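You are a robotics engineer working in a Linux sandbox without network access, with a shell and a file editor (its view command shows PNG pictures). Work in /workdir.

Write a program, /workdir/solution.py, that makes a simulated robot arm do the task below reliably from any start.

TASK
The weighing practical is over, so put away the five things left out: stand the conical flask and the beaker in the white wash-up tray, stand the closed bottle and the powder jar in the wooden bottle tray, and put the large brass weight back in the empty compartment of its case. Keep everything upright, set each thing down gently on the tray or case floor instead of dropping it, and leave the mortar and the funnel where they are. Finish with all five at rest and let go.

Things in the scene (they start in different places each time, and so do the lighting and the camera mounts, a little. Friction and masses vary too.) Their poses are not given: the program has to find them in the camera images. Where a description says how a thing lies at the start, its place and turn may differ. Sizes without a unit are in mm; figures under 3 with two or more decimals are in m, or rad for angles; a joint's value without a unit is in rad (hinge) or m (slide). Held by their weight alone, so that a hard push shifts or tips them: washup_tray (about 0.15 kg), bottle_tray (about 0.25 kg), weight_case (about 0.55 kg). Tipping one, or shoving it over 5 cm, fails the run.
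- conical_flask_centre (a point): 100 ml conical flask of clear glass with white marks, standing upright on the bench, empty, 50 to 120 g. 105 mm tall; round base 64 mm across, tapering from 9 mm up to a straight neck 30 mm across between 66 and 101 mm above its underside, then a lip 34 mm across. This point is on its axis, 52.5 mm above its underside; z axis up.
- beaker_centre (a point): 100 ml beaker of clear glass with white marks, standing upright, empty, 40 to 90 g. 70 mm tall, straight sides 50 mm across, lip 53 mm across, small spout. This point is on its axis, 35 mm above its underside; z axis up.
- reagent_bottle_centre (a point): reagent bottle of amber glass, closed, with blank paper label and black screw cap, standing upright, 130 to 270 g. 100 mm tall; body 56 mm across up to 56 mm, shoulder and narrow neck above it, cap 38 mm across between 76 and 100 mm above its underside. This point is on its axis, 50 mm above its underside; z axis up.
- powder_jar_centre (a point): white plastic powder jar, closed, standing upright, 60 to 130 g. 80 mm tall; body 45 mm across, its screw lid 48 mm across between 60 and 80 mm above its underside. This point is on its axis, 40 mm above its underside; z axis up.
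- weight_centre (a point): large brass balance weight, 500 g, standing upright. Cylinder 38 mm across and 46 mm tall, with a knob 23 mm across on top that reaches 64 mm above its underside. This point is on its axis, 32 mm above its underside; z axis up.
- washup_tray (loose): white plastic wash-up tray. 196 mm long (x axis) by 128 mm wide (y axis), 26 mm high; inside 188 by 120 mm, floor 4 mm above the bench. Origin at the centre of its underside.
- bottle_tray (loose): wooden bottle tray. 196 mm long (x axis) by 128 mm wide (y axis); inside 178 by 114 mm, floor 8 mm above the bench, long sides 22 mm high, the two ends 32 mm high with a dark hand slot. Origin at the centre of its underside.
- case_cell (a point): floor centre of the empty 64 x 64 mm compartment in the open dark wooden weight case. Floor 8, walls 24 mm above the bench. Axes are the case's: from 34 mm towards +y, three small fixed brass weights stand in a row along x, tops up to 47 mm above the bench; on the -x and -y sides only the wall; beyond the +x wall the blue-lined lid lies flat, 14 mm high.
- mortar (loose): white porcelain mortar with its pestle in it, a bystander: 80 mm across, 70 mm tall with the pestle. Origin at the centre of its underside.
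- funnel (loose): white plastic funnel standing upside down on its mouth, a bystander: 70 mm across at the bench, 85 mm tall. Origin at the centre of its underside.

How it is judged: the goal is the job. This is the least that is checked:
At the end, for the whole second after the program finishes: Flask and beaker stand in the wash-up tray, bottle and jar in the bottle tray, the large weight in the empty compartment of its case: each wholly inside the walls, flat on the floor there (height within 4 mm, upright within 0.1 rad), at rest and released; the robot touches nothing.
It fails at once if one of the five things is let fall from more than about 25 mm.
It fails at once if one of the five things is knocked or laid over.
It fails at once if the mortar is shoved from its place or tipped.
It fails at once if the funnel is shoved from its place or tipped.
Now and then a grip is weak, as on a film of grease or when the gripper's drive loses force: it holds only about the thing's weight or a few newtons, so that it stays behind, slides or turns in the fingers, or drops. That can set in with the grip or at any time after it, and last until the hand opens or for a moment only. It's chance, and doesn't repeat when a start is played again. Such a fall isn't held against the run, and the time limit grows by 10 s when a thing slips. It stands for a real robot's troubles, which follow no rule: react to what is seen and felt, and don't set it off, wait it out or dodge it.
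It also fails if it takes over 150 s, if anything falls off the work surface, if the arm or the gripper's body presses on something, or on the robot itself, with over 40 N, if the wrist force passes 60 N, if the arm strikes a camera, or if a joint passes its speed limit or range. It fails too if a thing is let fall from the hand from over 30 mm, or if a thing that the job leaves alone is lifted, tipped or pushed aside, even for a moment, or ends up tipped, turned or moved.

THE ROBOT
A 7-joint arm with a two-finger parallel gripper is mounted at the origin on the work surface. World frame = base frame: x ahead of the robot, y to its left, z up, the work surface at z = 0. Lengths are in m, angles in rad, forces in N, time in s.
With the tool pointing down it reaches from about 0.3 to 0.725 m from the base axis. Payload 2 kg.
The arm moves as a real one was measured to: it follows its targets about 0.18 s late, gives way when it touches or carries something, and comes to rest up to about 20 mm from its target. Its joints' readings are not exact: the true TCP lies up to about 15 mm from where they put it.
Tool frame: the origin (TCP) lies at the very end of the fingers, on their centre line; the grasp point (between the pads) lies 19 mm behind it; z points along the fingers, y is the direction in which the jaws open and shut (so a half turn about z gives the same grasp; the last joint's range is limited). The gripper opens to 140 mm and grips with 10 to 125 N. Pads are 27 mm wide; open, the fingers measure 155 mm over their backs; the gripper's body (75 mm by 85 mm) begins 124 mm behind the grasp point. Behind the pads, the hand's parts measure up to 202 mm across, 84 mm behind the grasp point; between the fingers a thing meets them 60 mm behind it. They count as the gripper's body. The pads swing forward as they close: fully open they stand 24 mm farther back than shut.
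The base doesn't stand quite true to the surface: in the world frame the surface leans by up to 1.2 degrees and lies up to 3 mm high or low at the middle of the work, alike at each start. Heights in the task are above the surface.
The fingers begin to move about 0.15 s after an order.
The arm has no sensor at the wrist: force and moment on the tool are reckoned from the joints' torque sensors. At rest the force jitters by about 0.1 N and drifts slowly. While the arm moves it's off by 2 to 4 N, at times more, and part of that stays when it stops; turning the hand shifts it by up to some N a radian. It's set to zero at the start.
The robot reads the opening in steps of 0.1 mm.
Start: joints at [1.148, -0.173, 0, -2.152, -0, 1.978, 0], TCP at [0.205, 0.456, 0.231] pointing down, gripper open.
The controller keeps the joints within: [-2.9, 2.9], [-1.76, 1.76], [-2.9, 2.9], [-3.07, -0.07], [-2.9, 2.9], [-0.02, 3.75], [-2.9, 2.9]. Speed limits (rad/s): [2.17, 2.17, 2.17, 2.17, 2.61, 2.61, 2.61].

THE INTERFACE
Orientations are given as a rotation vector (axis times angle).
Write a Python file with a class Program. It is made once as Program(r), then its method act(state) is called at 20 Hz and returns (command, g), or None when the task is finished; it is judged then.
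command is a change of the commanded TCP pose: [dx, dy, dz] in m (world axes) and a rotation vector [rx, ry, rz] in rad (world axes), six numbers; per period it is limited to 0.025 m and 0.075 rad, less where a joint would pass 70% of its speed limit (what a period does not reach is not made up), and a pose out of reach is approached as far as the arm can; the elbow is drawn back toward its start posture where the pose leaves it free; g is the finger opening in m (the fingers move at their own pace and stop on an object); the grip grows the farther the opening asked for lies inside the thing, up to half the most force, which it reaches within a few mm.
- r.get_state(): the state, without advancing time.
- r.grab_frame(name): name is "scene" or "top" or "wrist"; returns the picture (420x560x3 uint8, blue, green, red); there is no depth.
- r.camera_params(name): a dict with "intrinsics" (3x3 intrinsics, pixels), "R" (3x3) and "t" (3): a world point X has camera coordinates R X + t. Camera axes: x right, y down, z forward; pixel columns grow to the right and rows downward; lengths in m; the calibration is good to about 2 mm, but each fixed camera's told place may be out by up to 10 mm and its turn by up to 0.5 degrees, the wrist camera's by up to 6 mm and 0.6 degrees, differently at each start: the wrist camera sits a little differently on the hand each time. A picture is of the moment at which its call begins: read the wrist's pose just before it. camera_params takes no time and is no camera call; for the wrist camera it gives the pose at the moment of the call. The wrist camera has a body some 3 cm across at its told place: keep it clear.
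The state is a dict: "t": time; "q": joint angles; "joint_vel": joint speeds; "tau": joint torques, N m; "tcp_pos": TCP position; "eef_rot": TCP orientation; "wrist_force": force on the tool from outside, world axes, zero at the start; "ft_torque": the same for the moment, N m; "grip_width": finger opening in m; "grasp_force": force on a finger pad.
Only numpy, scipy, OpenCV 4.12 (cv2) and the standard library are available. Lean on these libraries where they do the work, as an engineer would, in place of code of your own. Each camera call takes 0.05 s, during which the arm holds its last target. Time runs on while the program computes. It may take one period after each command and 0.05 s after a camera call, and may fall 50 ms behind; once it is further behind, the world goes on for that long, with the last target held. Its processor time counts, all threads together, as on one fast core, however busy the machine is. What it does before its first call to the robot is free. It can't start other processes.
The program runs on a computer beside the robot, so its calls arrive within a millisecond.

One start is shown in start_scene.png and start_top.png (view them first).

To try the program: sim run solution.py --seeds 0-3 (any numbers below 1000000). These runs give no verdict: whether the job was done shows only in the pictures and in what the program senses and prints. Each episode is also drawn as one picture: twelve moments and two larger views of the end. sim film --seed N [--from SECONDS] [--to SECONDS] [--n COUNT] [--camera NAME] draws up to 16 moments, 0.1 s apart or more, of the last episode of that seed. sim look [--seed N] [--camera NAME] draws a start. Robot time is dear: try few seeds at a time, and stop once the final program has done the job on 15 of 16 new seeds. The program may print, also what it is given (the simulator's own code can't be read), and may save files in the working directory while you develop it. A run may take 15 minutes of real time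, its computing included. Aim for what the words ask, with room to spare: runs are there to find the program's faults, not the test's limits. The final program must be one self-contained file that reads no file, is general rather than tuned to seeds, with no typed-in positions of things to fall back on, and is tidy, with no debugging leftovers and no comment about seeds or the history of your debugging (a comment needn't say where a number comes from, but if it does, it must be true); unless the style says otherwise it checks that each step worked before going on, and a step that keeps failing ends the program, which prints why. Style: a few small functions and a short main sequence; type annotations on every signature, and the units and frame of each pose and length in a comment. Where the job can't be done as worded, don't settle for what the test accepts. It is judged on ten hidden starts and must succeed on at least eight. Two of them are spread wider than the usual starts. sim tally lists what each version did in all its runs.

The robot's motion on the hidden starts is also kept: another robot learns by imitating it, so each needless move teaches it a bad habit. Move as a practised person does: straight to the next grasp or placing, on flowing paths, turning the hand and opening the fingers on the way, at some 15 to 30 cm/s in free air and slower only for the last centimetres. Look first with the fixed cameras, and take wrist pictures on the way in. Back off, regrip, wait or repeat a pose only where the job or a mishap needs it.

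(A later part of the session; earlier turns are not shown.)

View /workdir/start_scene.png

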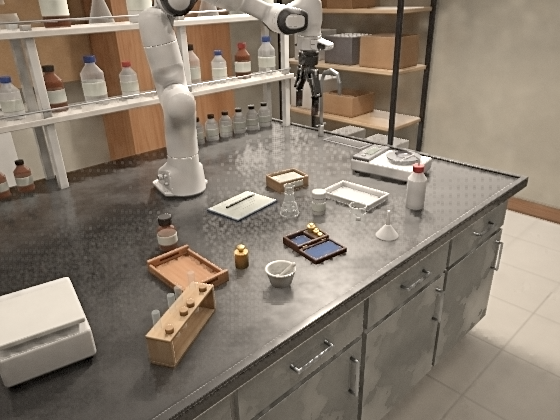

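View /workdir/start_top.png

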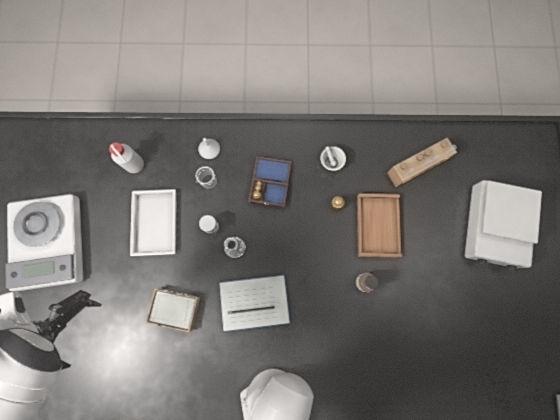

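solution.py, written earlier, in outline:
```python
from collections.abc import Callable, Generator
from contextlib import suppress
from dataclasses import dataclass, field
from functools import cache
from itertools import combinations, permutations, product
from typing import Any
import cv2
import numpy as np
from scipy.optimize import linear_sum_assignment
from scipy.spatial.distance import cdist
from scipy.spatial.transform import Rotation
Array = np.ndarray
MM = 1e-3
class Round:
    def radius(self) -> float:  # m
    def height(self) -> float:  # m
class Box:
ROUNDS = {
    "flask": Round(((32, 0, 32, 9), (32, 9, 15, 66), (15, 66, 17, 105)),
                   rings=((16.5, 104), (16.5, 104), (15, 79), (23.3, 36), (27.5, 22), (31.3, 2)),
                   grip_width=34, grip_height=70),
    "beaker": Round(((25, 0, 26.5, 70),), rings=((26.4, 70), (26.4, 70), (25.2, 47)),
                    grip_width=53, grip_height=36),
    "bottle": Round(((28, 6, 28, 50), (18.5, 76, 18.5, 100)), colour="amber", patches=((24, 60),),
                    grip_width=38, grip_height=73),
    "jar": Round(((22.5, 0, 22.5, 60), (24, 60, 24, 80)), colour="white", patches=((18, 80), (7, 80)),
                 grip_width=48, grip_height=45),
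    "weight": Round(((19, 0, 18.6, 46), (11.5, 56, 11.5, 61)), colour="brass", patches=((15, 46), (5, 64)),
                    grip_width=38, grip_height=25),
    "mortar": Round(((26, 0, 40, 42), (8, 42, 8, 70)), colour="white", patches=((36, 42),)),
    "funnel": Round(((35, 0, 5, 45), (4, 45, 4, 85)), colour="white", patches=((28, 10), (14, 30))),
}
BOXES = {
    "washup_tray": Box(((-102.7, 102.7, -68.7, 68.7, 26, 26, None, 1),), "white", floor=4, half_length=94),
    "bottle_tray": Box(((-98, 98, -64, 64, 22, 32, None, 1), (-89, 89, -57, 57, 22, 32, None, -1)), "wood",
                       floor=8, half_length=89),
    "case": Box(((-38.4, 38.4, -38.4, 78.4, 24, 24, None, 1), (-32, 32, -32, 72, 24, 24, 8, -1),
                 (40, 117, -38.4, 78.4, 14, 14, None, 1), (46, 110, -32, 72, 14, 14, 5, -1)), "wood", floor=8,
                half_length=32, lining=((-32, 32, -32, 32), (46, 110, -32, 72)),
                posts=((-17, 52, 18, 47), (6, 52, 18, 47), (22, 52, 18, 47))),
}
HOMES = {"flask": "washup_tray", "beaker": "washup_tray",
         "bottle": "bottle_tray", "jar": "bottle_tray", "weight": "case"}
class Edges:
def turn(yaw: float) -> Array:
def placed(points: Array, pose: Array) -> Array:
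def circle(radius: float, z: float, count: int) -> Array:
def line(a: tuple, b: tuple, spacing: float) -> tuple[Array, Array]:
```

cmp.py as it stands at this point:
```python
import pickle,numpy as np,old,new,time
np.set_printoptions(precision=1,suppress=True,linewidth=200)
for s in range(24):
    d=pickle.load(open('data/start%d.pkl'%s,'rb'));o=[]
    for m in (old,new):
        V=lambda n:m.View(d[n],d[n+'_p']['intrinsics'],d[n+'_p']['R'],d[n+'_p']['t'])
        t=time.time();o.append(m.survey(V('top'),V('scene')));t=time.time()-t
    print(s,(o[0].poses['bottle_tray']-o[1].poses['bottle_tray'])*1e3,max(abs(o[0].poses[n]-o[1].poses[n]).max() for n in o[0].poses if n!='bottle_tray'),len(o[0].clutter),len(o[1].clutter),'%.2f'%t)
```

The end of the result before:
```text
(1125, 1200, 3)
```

```bash
cd /workdir && sim film --seed 102 --from 11.4 --to 17.4 --n 16 --camera wrist; cat > fin.py <<'EOF'
import cv2,sys,glob,numpy as np,os
rows=[]
for s in sys.argv[1:]:
    f=min(glob.glob('pics/film_*_%s.png'%s),key=os.path.getmtime);im=cv2.imread(f)
    sc=cv2.resize(im[495:630,925:1145],None,fx=3.0,fy=3.0,interpolation=cv2.INTER_CUBIC)
    r=np.hstack([cv2.resize(im[675:,:600],(540,405)),cv2.resize(im[790:1060,680:1140],(690,405),interpolation=cv2.INTER_CUBIC),sc]);cv2.putText(r,s,(5,45),0,1,(0,255,255),2);rows.append(r)
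cv2.imwrite('m3.png',np.vstack(rows))
EOF
python3 fin.py 100 101 103
```

View /workdir/m3.png

```text
picture: /workdir/pics/part_0_102.png
```

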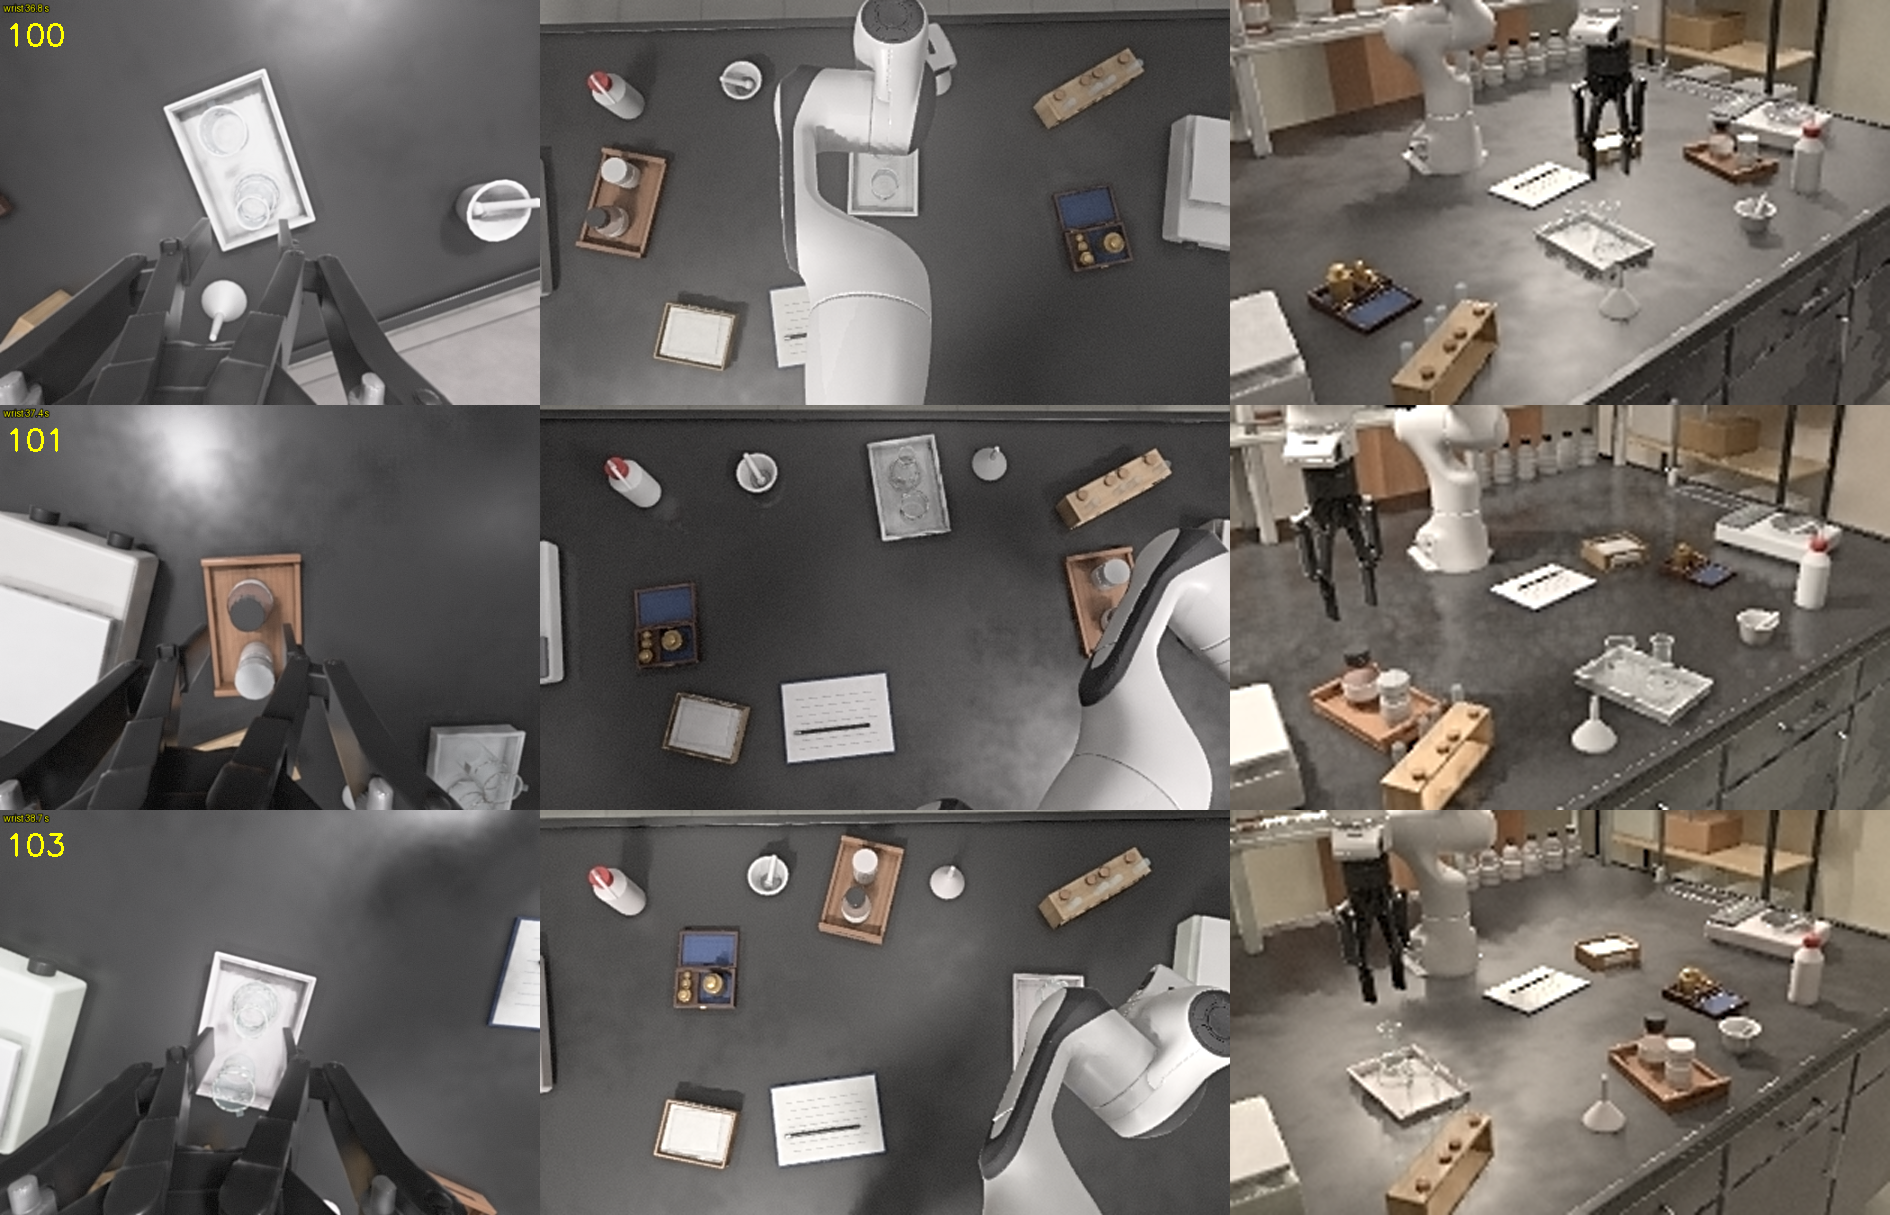

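View /workdir/pics/part_0_102.png

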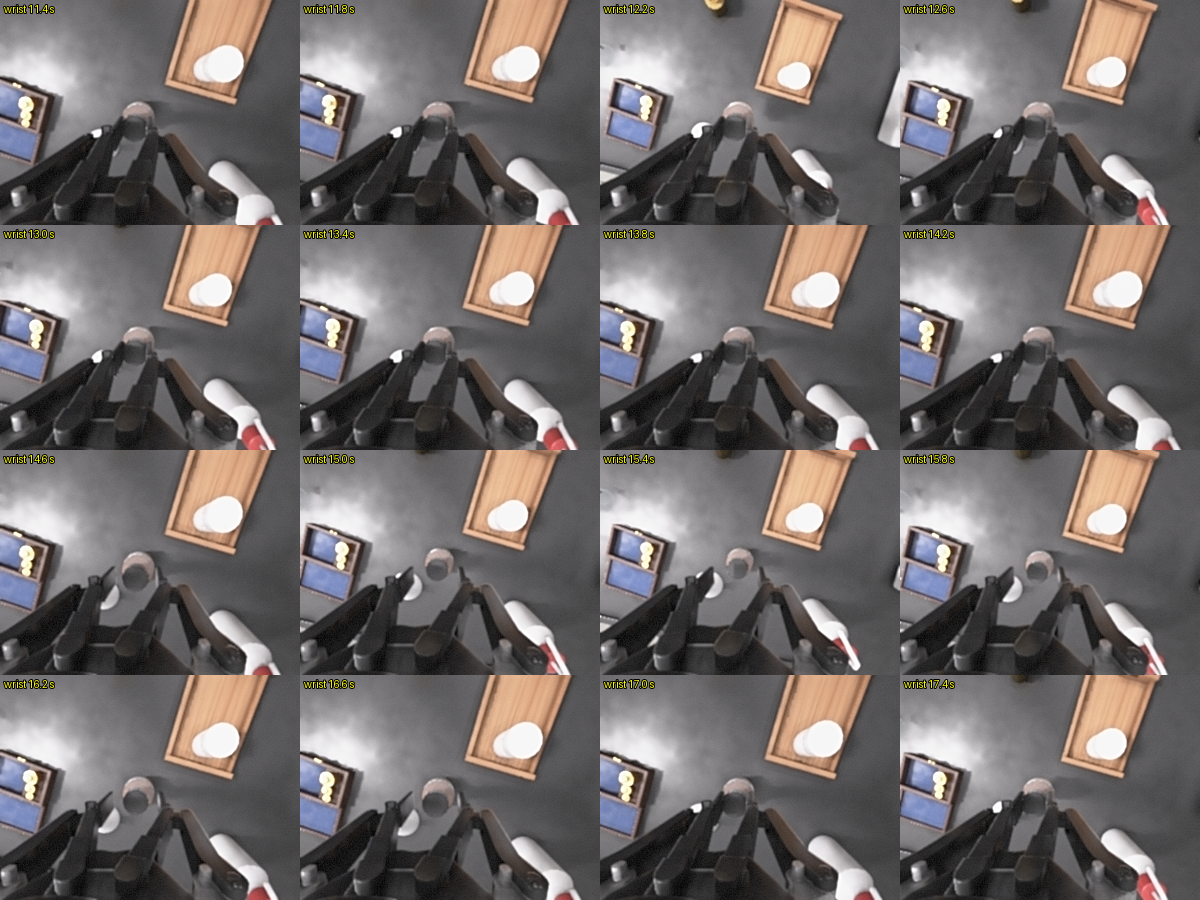

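```bash
cd /workdir && sim run solution.py --seeds 104-107 | grep -v drawn; python3 fin.py 104 105 106 107
```

View /workdir/m3.png

```text
seed 104: ran (39.67 s, 1.12 s of it while the program computed)
  peaks (forces smoothed over 0.04 s; joint_speed as a share of its limit): {'wrist_N': 7.03, 'joint_speed': 0.49}
seed 105: ran (38.78 s, 1.03 s of it while the program computed)
  peaks (forces smoothed over 0.04 s; joint_speed as a share of its limit): {'wrist_N': 7.58, 'joint_speed': 0.36}
seed 106: ran (41.96 s, 1.11 s of it while the program computed)
  peaks (forces smoothed over 0.04 s; joint_speed as a share of its limit): {'wrist_N': 23.26, 'joint_speed': 0.59}
seed 107: ran (34.34 s, 1.14 s of it while the program computed)
  peaks (forces smoothed over 0.04 s; joint_speed as a share of its limit): {'wrist_N': 8.76, 'joint_speed': 0.47}
4 run
```

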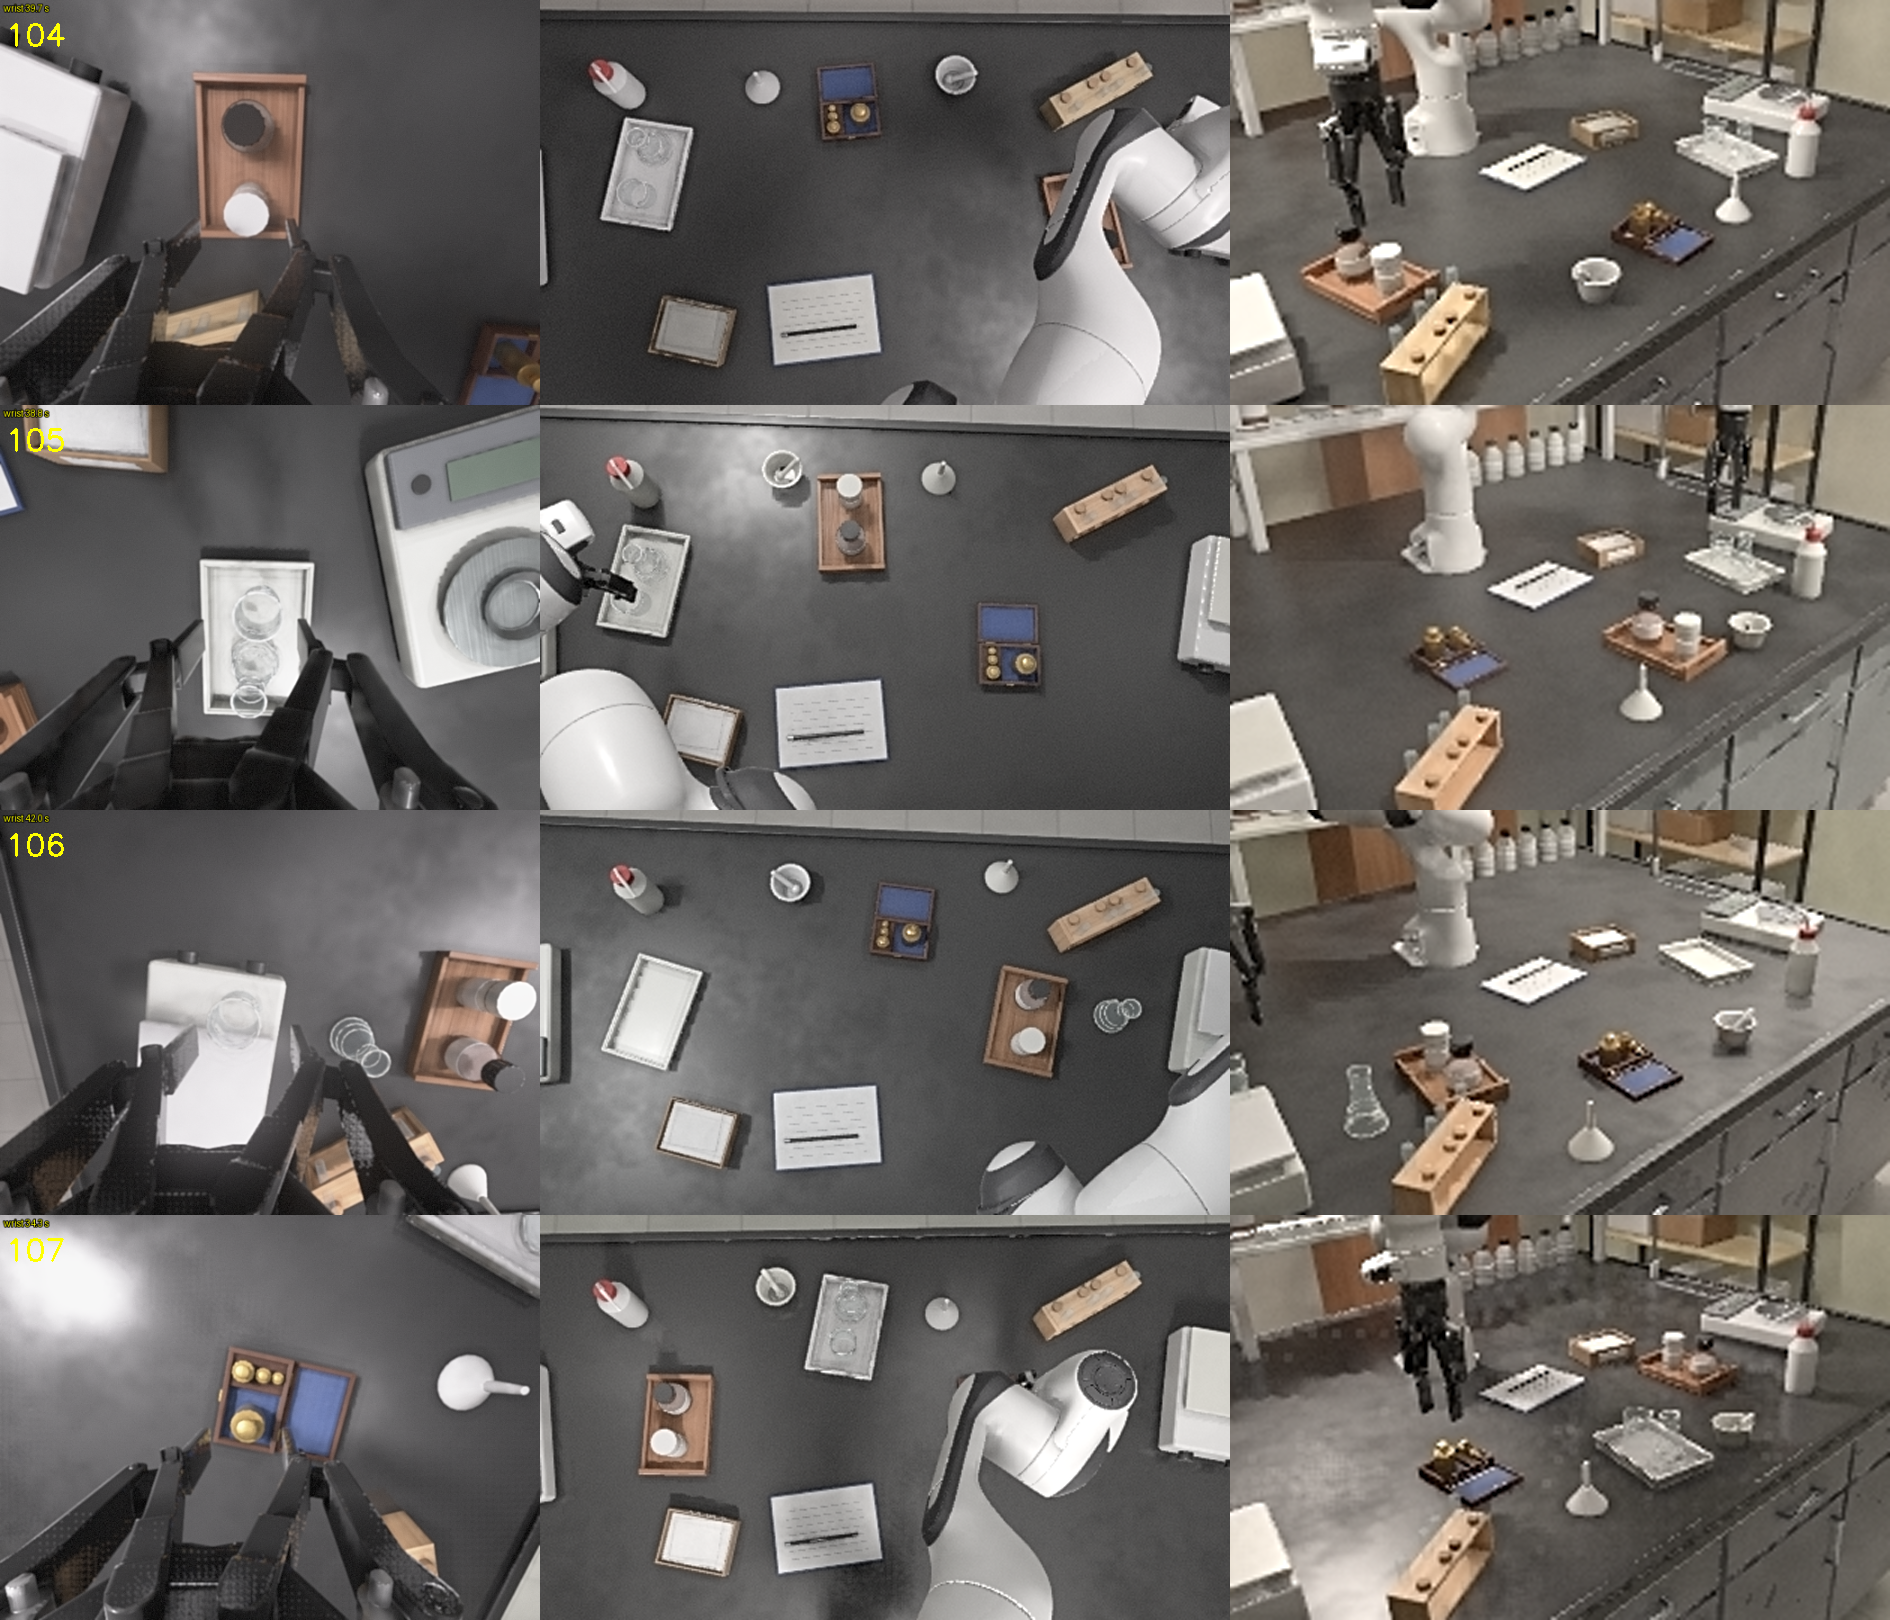

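```bash
cd /workdir && cat probe.py; ls data | head -80; df -h . | tail -1
```

```text
import numpy as np, pickle, glob, time
class Program:
    def __init__(s,r): s.r=r
    def act(s,st):
        d={'state':st}
        for n in ('top','scene','wrist'):
            d[n+'_p']=s.r.camera_params(n); d[n]=s.r.grab_frame(n)
        d['top2']=s.r.grab_frame('top')
        pickle.dump(d,open('/workdir/data/s%d.pkl'%time.time_ns(),'wb'))
        return None
p2.pkl
r0.pkl
r1.pkl
r10.pkl
r11.pkl
r12.pkl
r13.pkl
r14.pkl
r15.pkl
r16.pkl
r19.pkl
r2.pkl
r20.pkl
r21.pkl
r22.pkl
r3.pkl
r4.pkl
r5.pkl
r6.pkl
r7.pkl
r8.pkl
r9.pkl
start0.pkl
start1.pkl
start10.pkl
start11.pkl
start12.pkl
start13.pkl
start14.pkl
start15.pkl
start16.pkl
start17.pkl
start18.pkl
start19.pkl
start2.pkl
start20.pkl
start21.pkl
start22.pkl
start23.pkl
start3.pkl
start4.pkl
start5.pkl
start6.pkl
start7.pkl
start8.pkl
start9.pkl
/dev/vda        252G  3.7G   78G   5% /
```

```bash
cd /workdir && for s in 106 $(seq 24 63); do sim run probe.py --seeds $s >/dev/null; mv data/s1*.pkl data/start$s.pkl; done; ls data/start*|wc -l
cat > bx.py <<'EOF'
from solution import *
import pickle,sys
from multiprocessing import Pool
np.set_printoptions(precision=2,suppress=True,linewidth=200)
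def V(d,n):
    p=d[n+'_p'];return View(d[n],p['intrinsics'],p['R'],p['t'])
S=list(range(64))+[106]
def one(s):
    d=pickle.load(open('data/start%d.pkl'%s,'rb'));v=V(d,'top')
    im=cv2.resize(v.image,None,fx=2,fy=2,interpolation=cv2.INTER_CUBIC)
    try: L=survey(v,V(d,'scene')).poses
    except Mishap as m: print(s,m);L={}
    for n,p in L.items():
        u=v.trace(edges_of(n,p,v.eye),p)[0]*2+.5
        for a in np.rint(u).astype(int): cv2.circle(im,tuple(a),1,(0,255,0),-1)
        cv2.putText(im,n[:3]+(n[6:8] if n in BOXES else ''),tuple(u.max(0).astype(int)),0,.7,(0,255,255),2)
    im=cv2.resize(im[200:680,60:1100],None,fx=.6,fy=.6,interpolation=cv2.INTER_AREA);cv2.putText(im,str(s),(3,22),0,.8,(0,0,255),2)
    return im,L
if __name__=='__main__':
    R=Pool(4).map(one,S);pickle.dump({s:r[1] for s,r in zip(S,R)},open(sys.argv[1],'wb'));ims=[r[0] for r in R][24:];ims+=[ims[0]*0]
    for k in range(2): cv2.imwrite('m%d.png'%k,np.vstack([np.hstack(ims[i:i+3]) for i in range(k*21,k*21+21,3)]))
EOF
python3 bx.py lay0.pkl
```

View /workdir/m0.png

View /workdir/m1.png

```text
65
```

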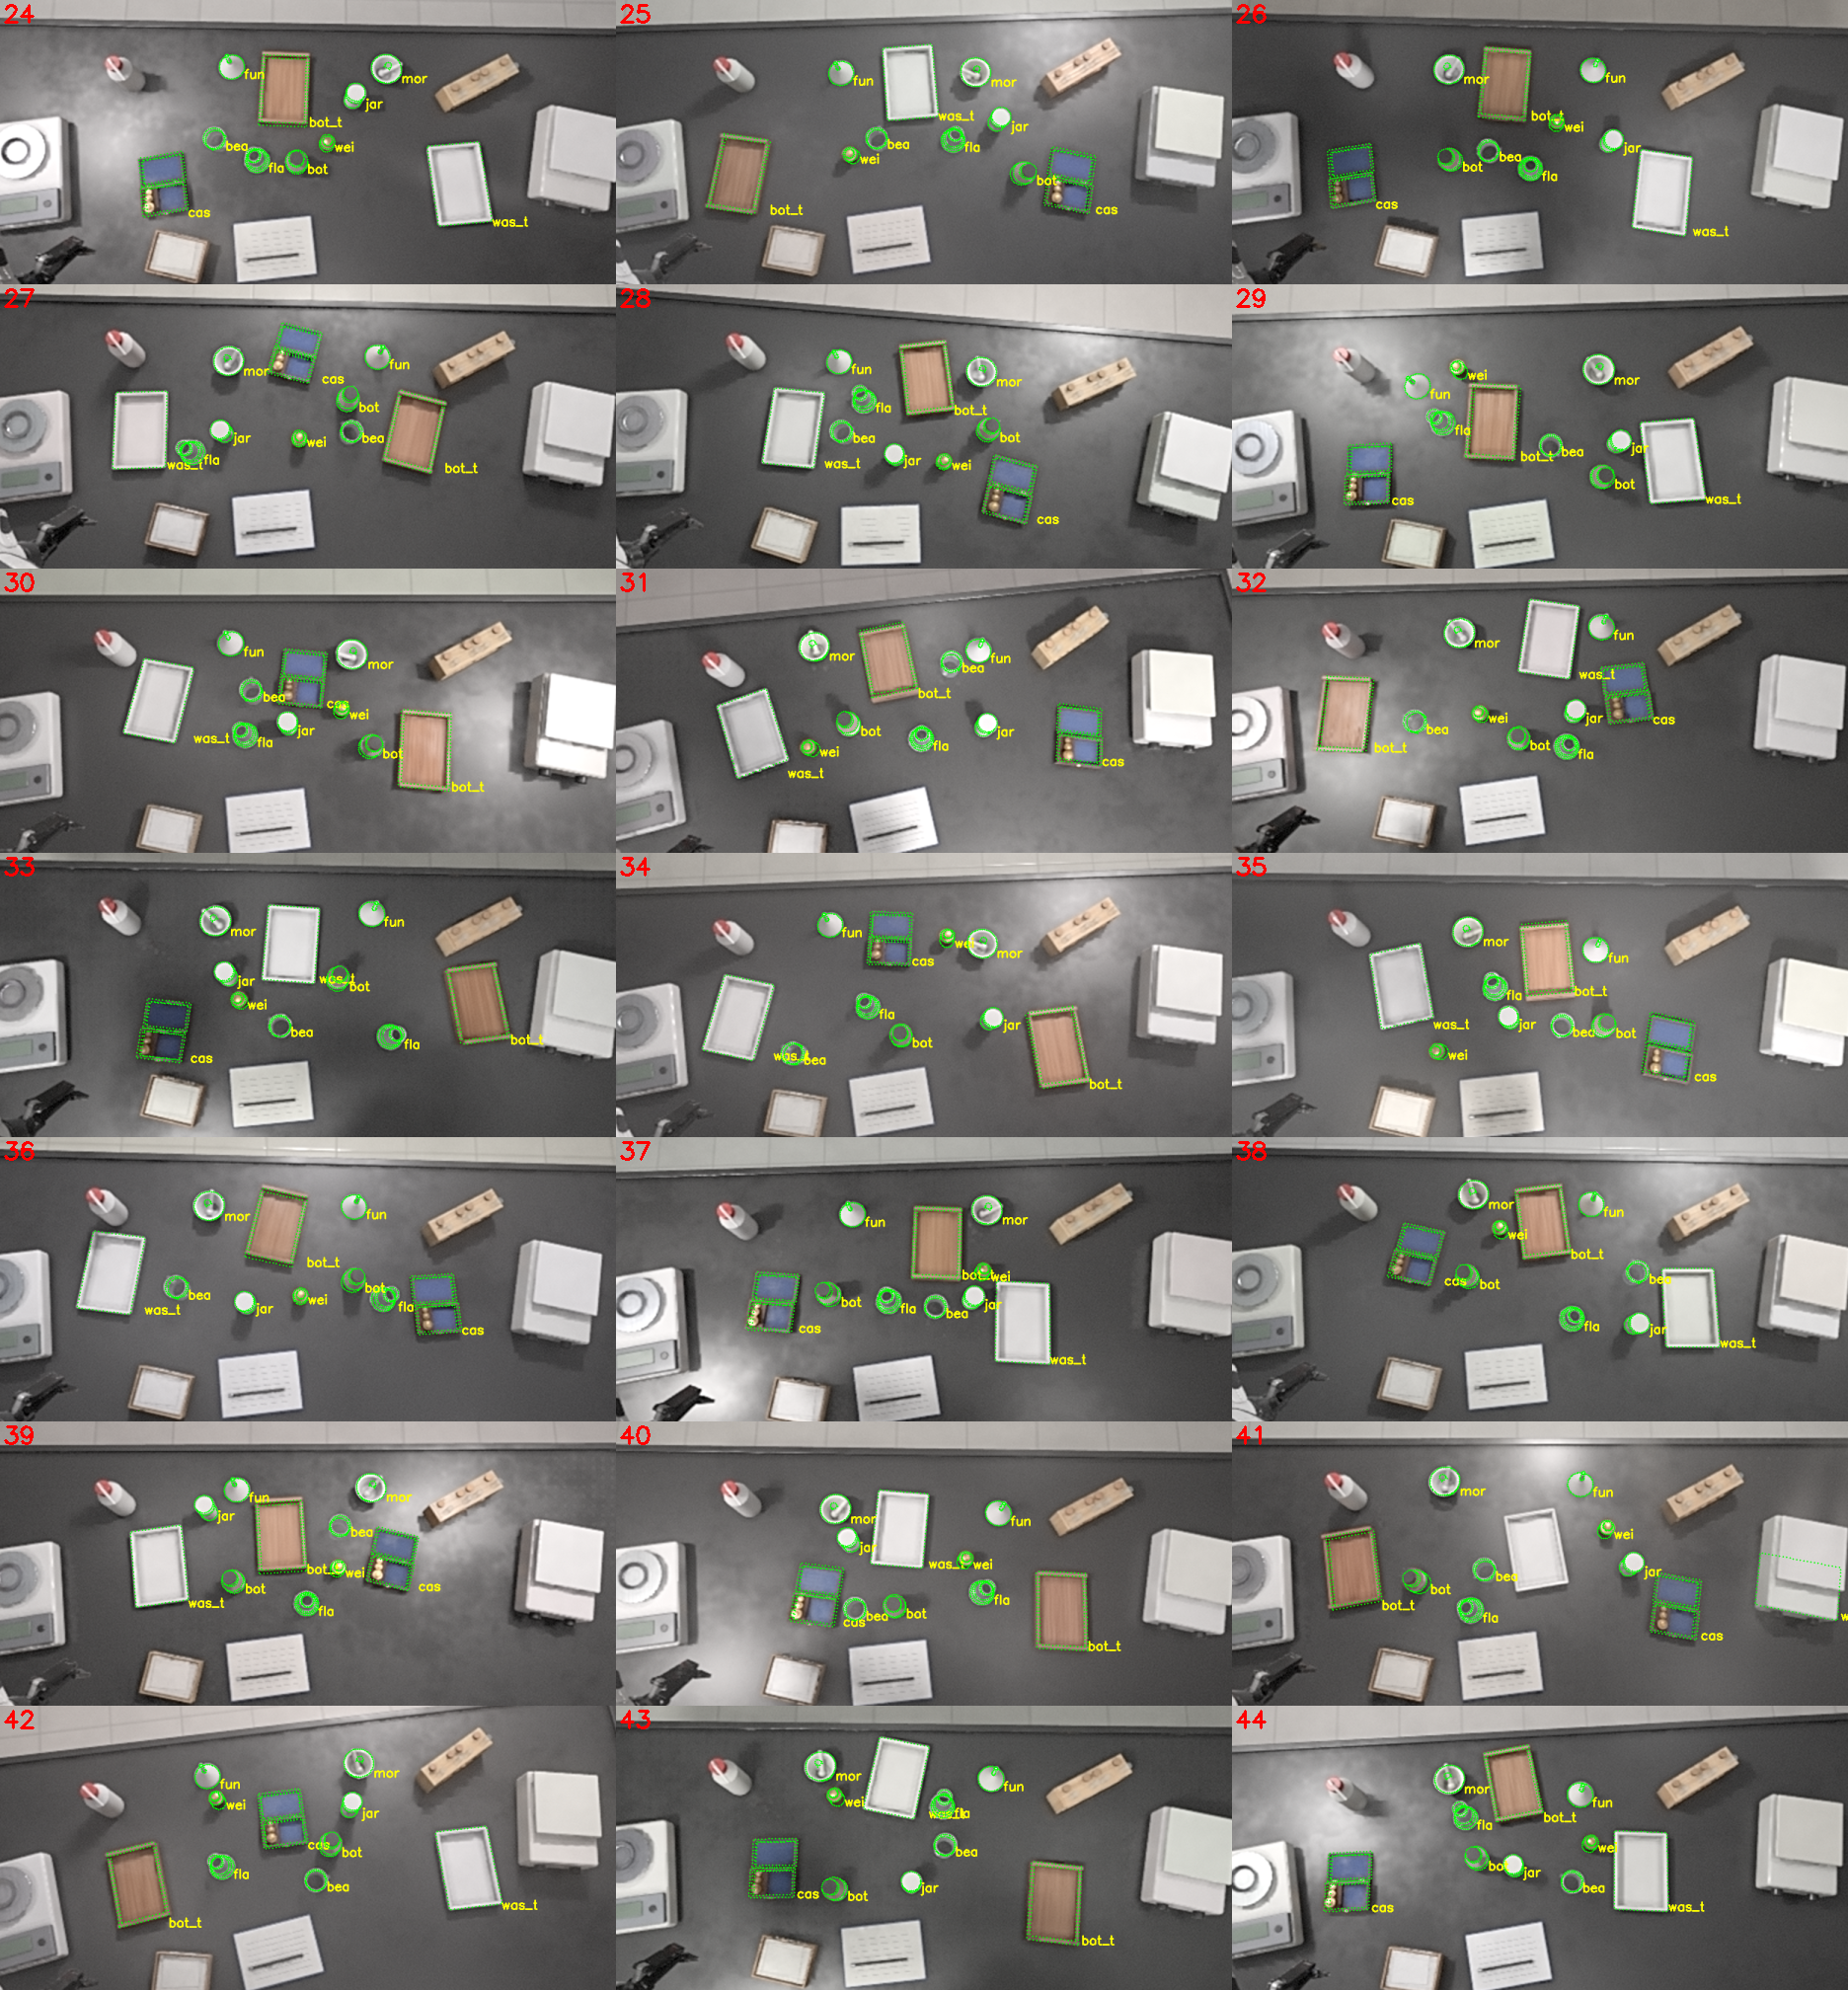

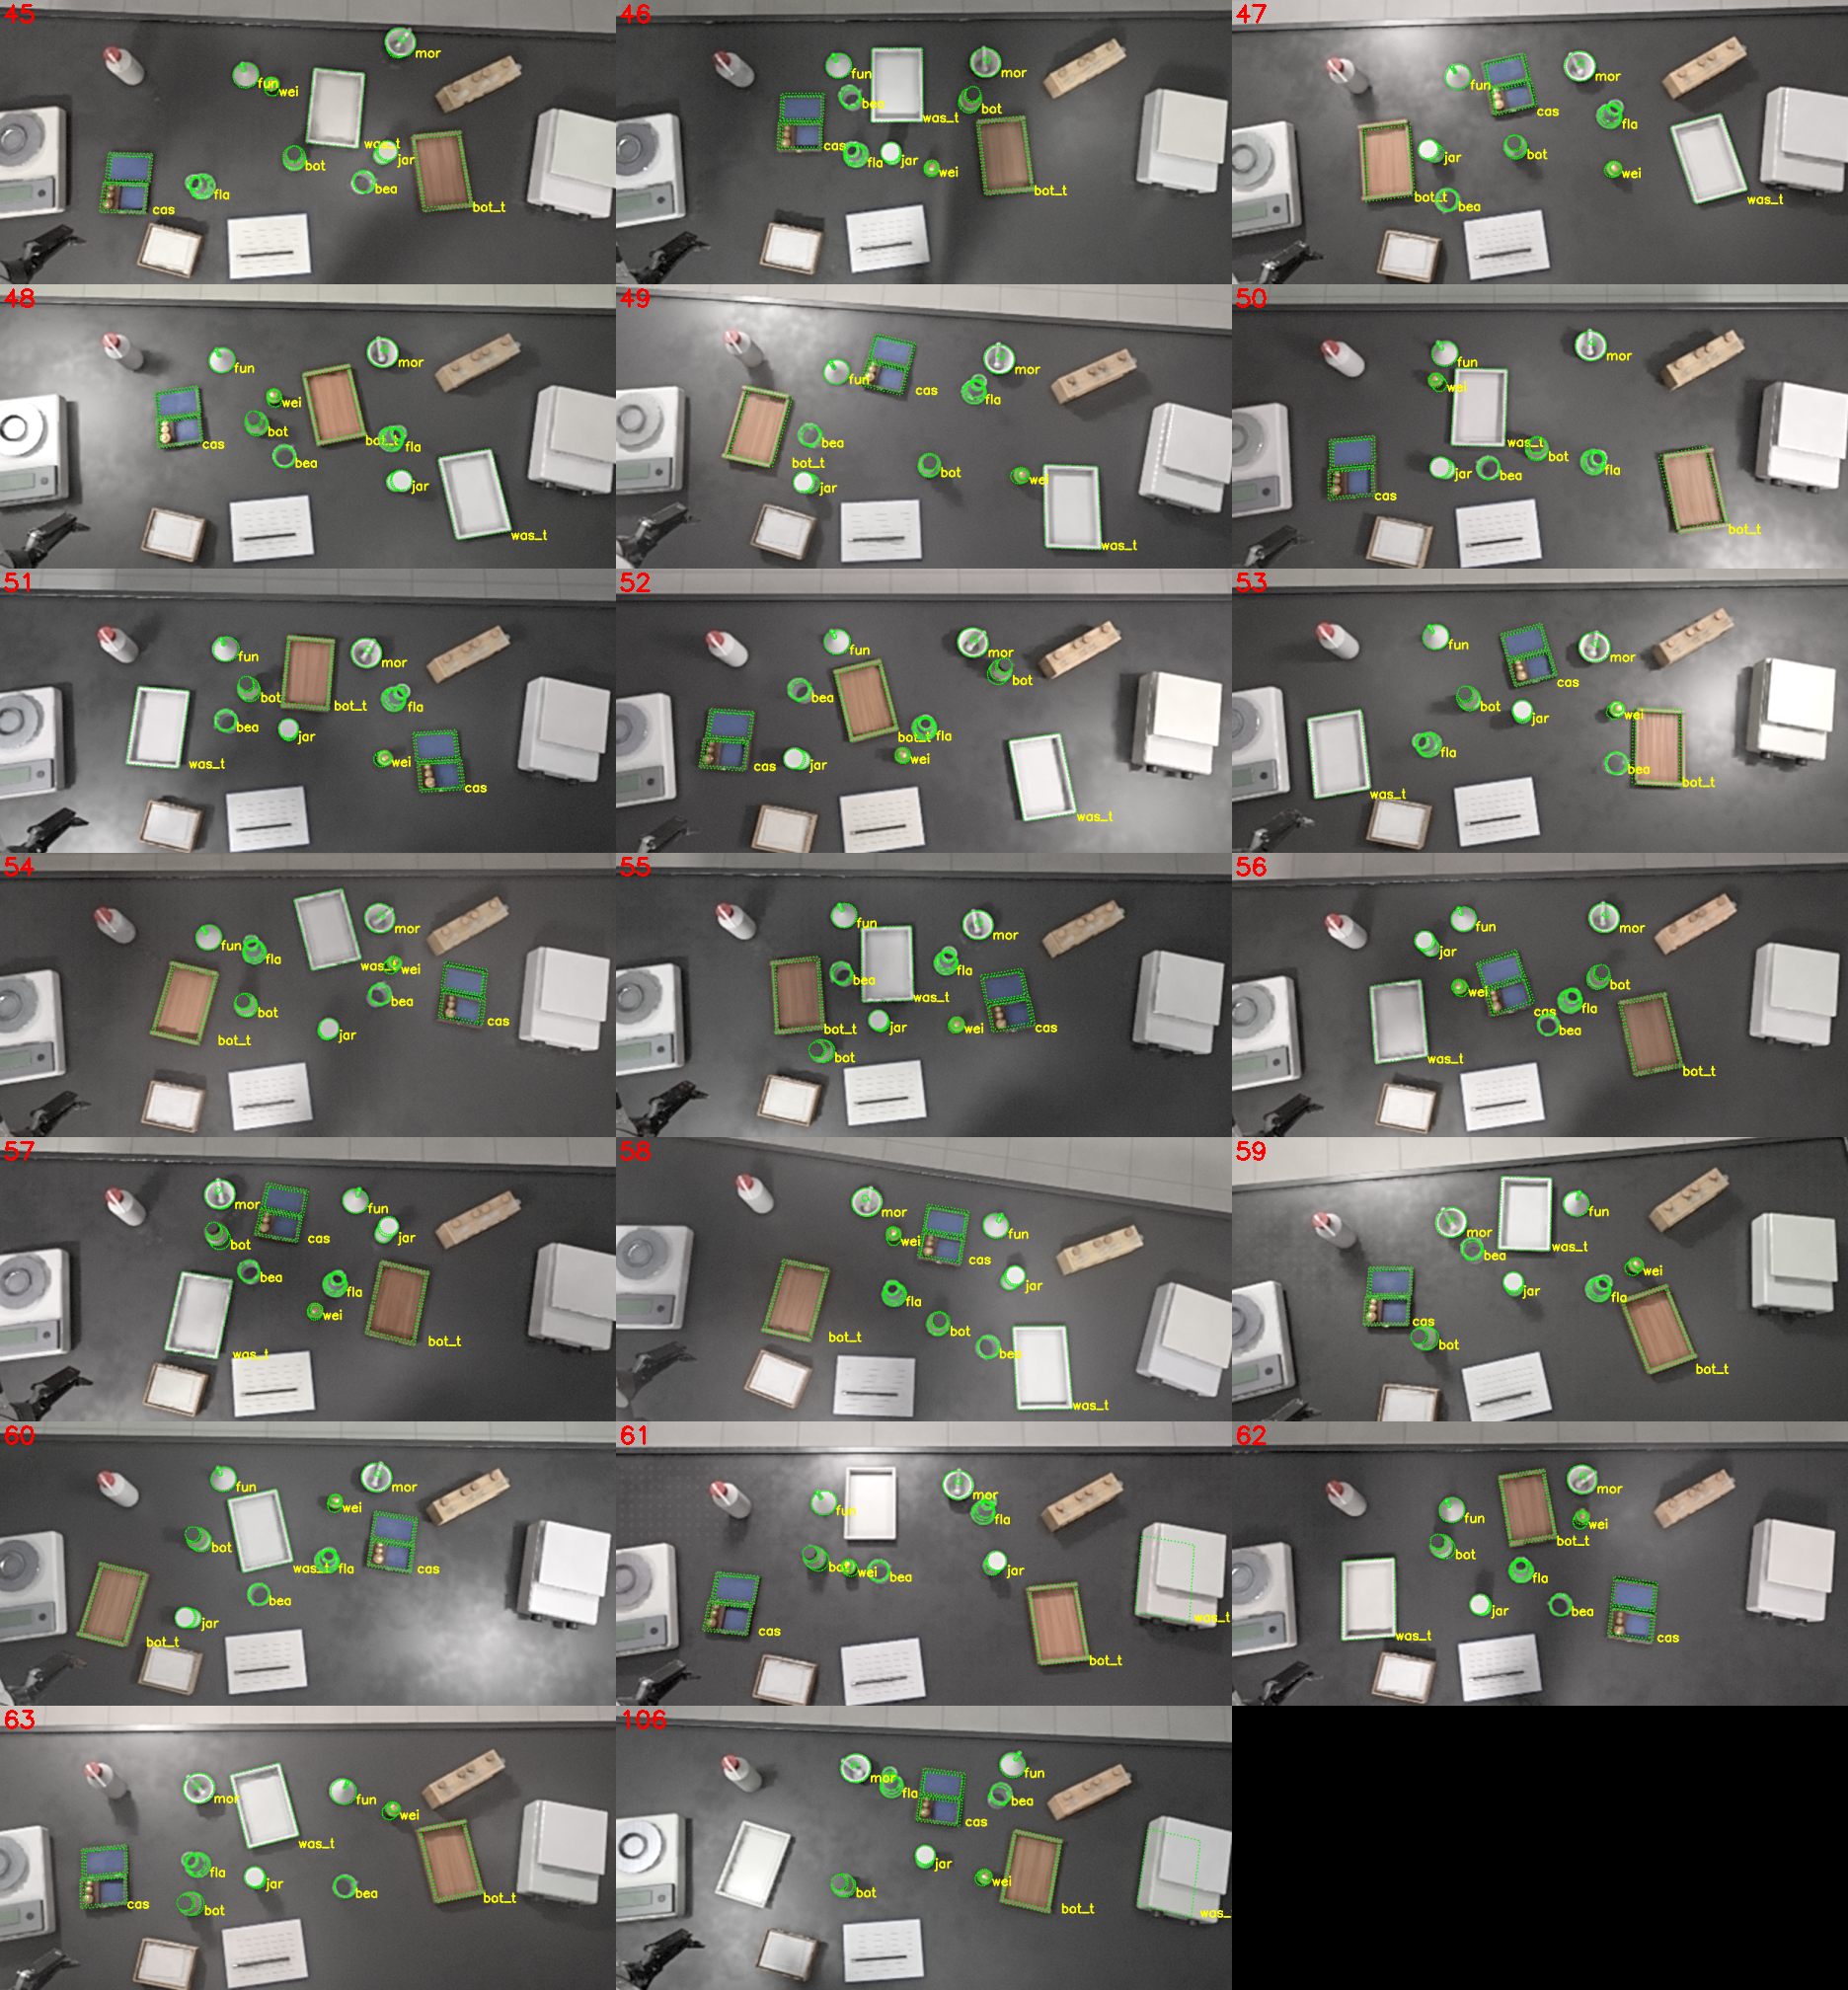

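```bash
cd /workdir && cat > bx2.py <<'EOF'
from bx import *
import time
def cands(matcher,scene,name):
    view, shape = matcher.view, BOXES[name]
    patches = shape.lining or shape.walls
    plan = plan_view(view, colour_maps(view.image)["blue" if shape.lining else shape.colour], 0.015)
    cells = (np.moveaxis(np.indices((61, 61)), 0, -1) - 30) * PLAN_CELL / MM
    out=[]
    for yaw in np.radians(np.arange(-90, 270 if shape.lining else 90, 5)):
        x, y = np.moveaxis(cells @ turn(yaw)[:2, :2], -1, 0)
        outside = np.min([np.max([x0 - x, x - x1, y0 - y, y - y1], axis=0) for x0, x1, y0, y1, *_ in patches], axis=0)
        inner, border = outside < 0, (outside > 3) & (outside < 18)
        fits = cv2.filter2D(plan, -1, inner / inner.sum() - 0.6 * border / border.sum(), borderType=cv2.BORDER_CONSTANT)
        allowed=reachable(PLAN).astype(np.uint8)
        for k in range(5):
            _, fit, _, (column, row) = cv2.minMaxLoc(fits, allowed)
            cv2.circle(allowed,(column,row),24,0,-1)
            match, pose = matcher.search(name, np.array([*PLAN[row, column], 0, yaw]), 0.02)
            out.append((fit,match,k,scene.search(name,pose,.025)[0] if match>.2 else 0,*pose))
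    return np.array(out)
def two(s):
    d=pickle.load(open('data/start%d.pkl'%s,'rb'));M,Sc=Matcher(V(d,'top')),Matcher(V(d,'scene'))
    return {n:cands(M,Sc,n) for n in BOXES}
if __name__=='__main__':
    R=Pool(4).map(two,S);pickle.dump(R,open('c.pkl','wb'));lay=pickle.load(open('lay0.pkl','rb'))
    for n in BOXES:
        T=[]
        for s,r in zip(S,R):
            c=r[n];b=c[np.argmax(c[:,1]+.3*c[:,0])];far=np.hypot(*(c[:,4:6]-b[4:6]).T)>.03;far|=abs(np.sin((c[:,7]-b[7])/(2 if n=='case' else 1)))>.3
            f=c[far];T.append([*b[:4],np.hypot(*b[4:6]),f[:,1].max(),b[1]-f[:,1].max(),b[1]+.3*b[0]-(f[:,1]+.3*f[:,0]).max(),b[1]+b[0]-(f[:,1]+f[:,0]).max(),b[1]+.3*b[0]+.5*b[3]-(f[:,1]+.3*f[:,0]+.5*f[:,3]).max()])
            if np.hypot(*(b[4:6]-lay[s][n][:2]))>.015: print(n,s,'changed',b,lay[s][n])
        T=np.array(T);print(n,'[fit match rank scene dist falsematch | margins m, m+.3f, m+f, +scene]\n min',T.min(0),'\n max',T.max(0),'\n p10',np.percentile(T,10,axis=0))
EOF
python3 bx2.py
```

```text
washup_tray 41 changed [ 0.7   1.12  1.    1.04  0.55 -0.02  0.    0.17] [ 0.45 -0.7  -0.    1.37]
washup_tray 61 changed [0.68 1.13 2.   1.03 0.71 0.09 0.   0.  ] [ 0.49 -0.68  0.   -0.2 ]
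washup_tray 106 changed [ 0.65  1.06  1.    0.95  0.47  0.41  0.   -0.26] [ 0.49 -0.68 -0.   -0.2 ]
washup_tray [fit match rank scene dist falsematch | margins m, m+.3f, m+f, +scene]
 min [0.65 1.06 0.   0.71 0.5  0.57 0.33 0.35 0.29 0.52] 
 max [1.   1.62 2.   1.3  0.72 0.85 1.02 1.14 1.4  1.38] 
 p10 [0.88 1.22 0.   0.86 0.52 0.6  0.51 0.59 0.74 0.77]
bottle_tray [fit match rank scene dist falsematch | margins m, m+.3f, m+f, +scene]
 min [0.73 0.85 0.   0.55 0.49 0.3  0.41 0.5  0.61 0.54] 
 max [0.95 1.14 0.   0.95 0.72 0.45 0.74 0.86 1.03 1.02] 
 p10 [0.88 0.88 0.   0.59 0.54 0.33 0.51 0.58 0.71 0.67]
case [fit match rank scene dist falsematch | margins m, m+.3f, m+f, +scene]
 min [ 0.68  0.42  0.    0.34  0.45  0.34 -0.03  0.03  0.18  0.06] 
 max [0.88 0.65 0.   0.62 0.69 0.64 0.2  0.27 0.42 0.3 ] 
 p10 [ 0.75  0.46  0.    0.37  0.53  0.38 -0.01  0.06  0.22  0.09]
```

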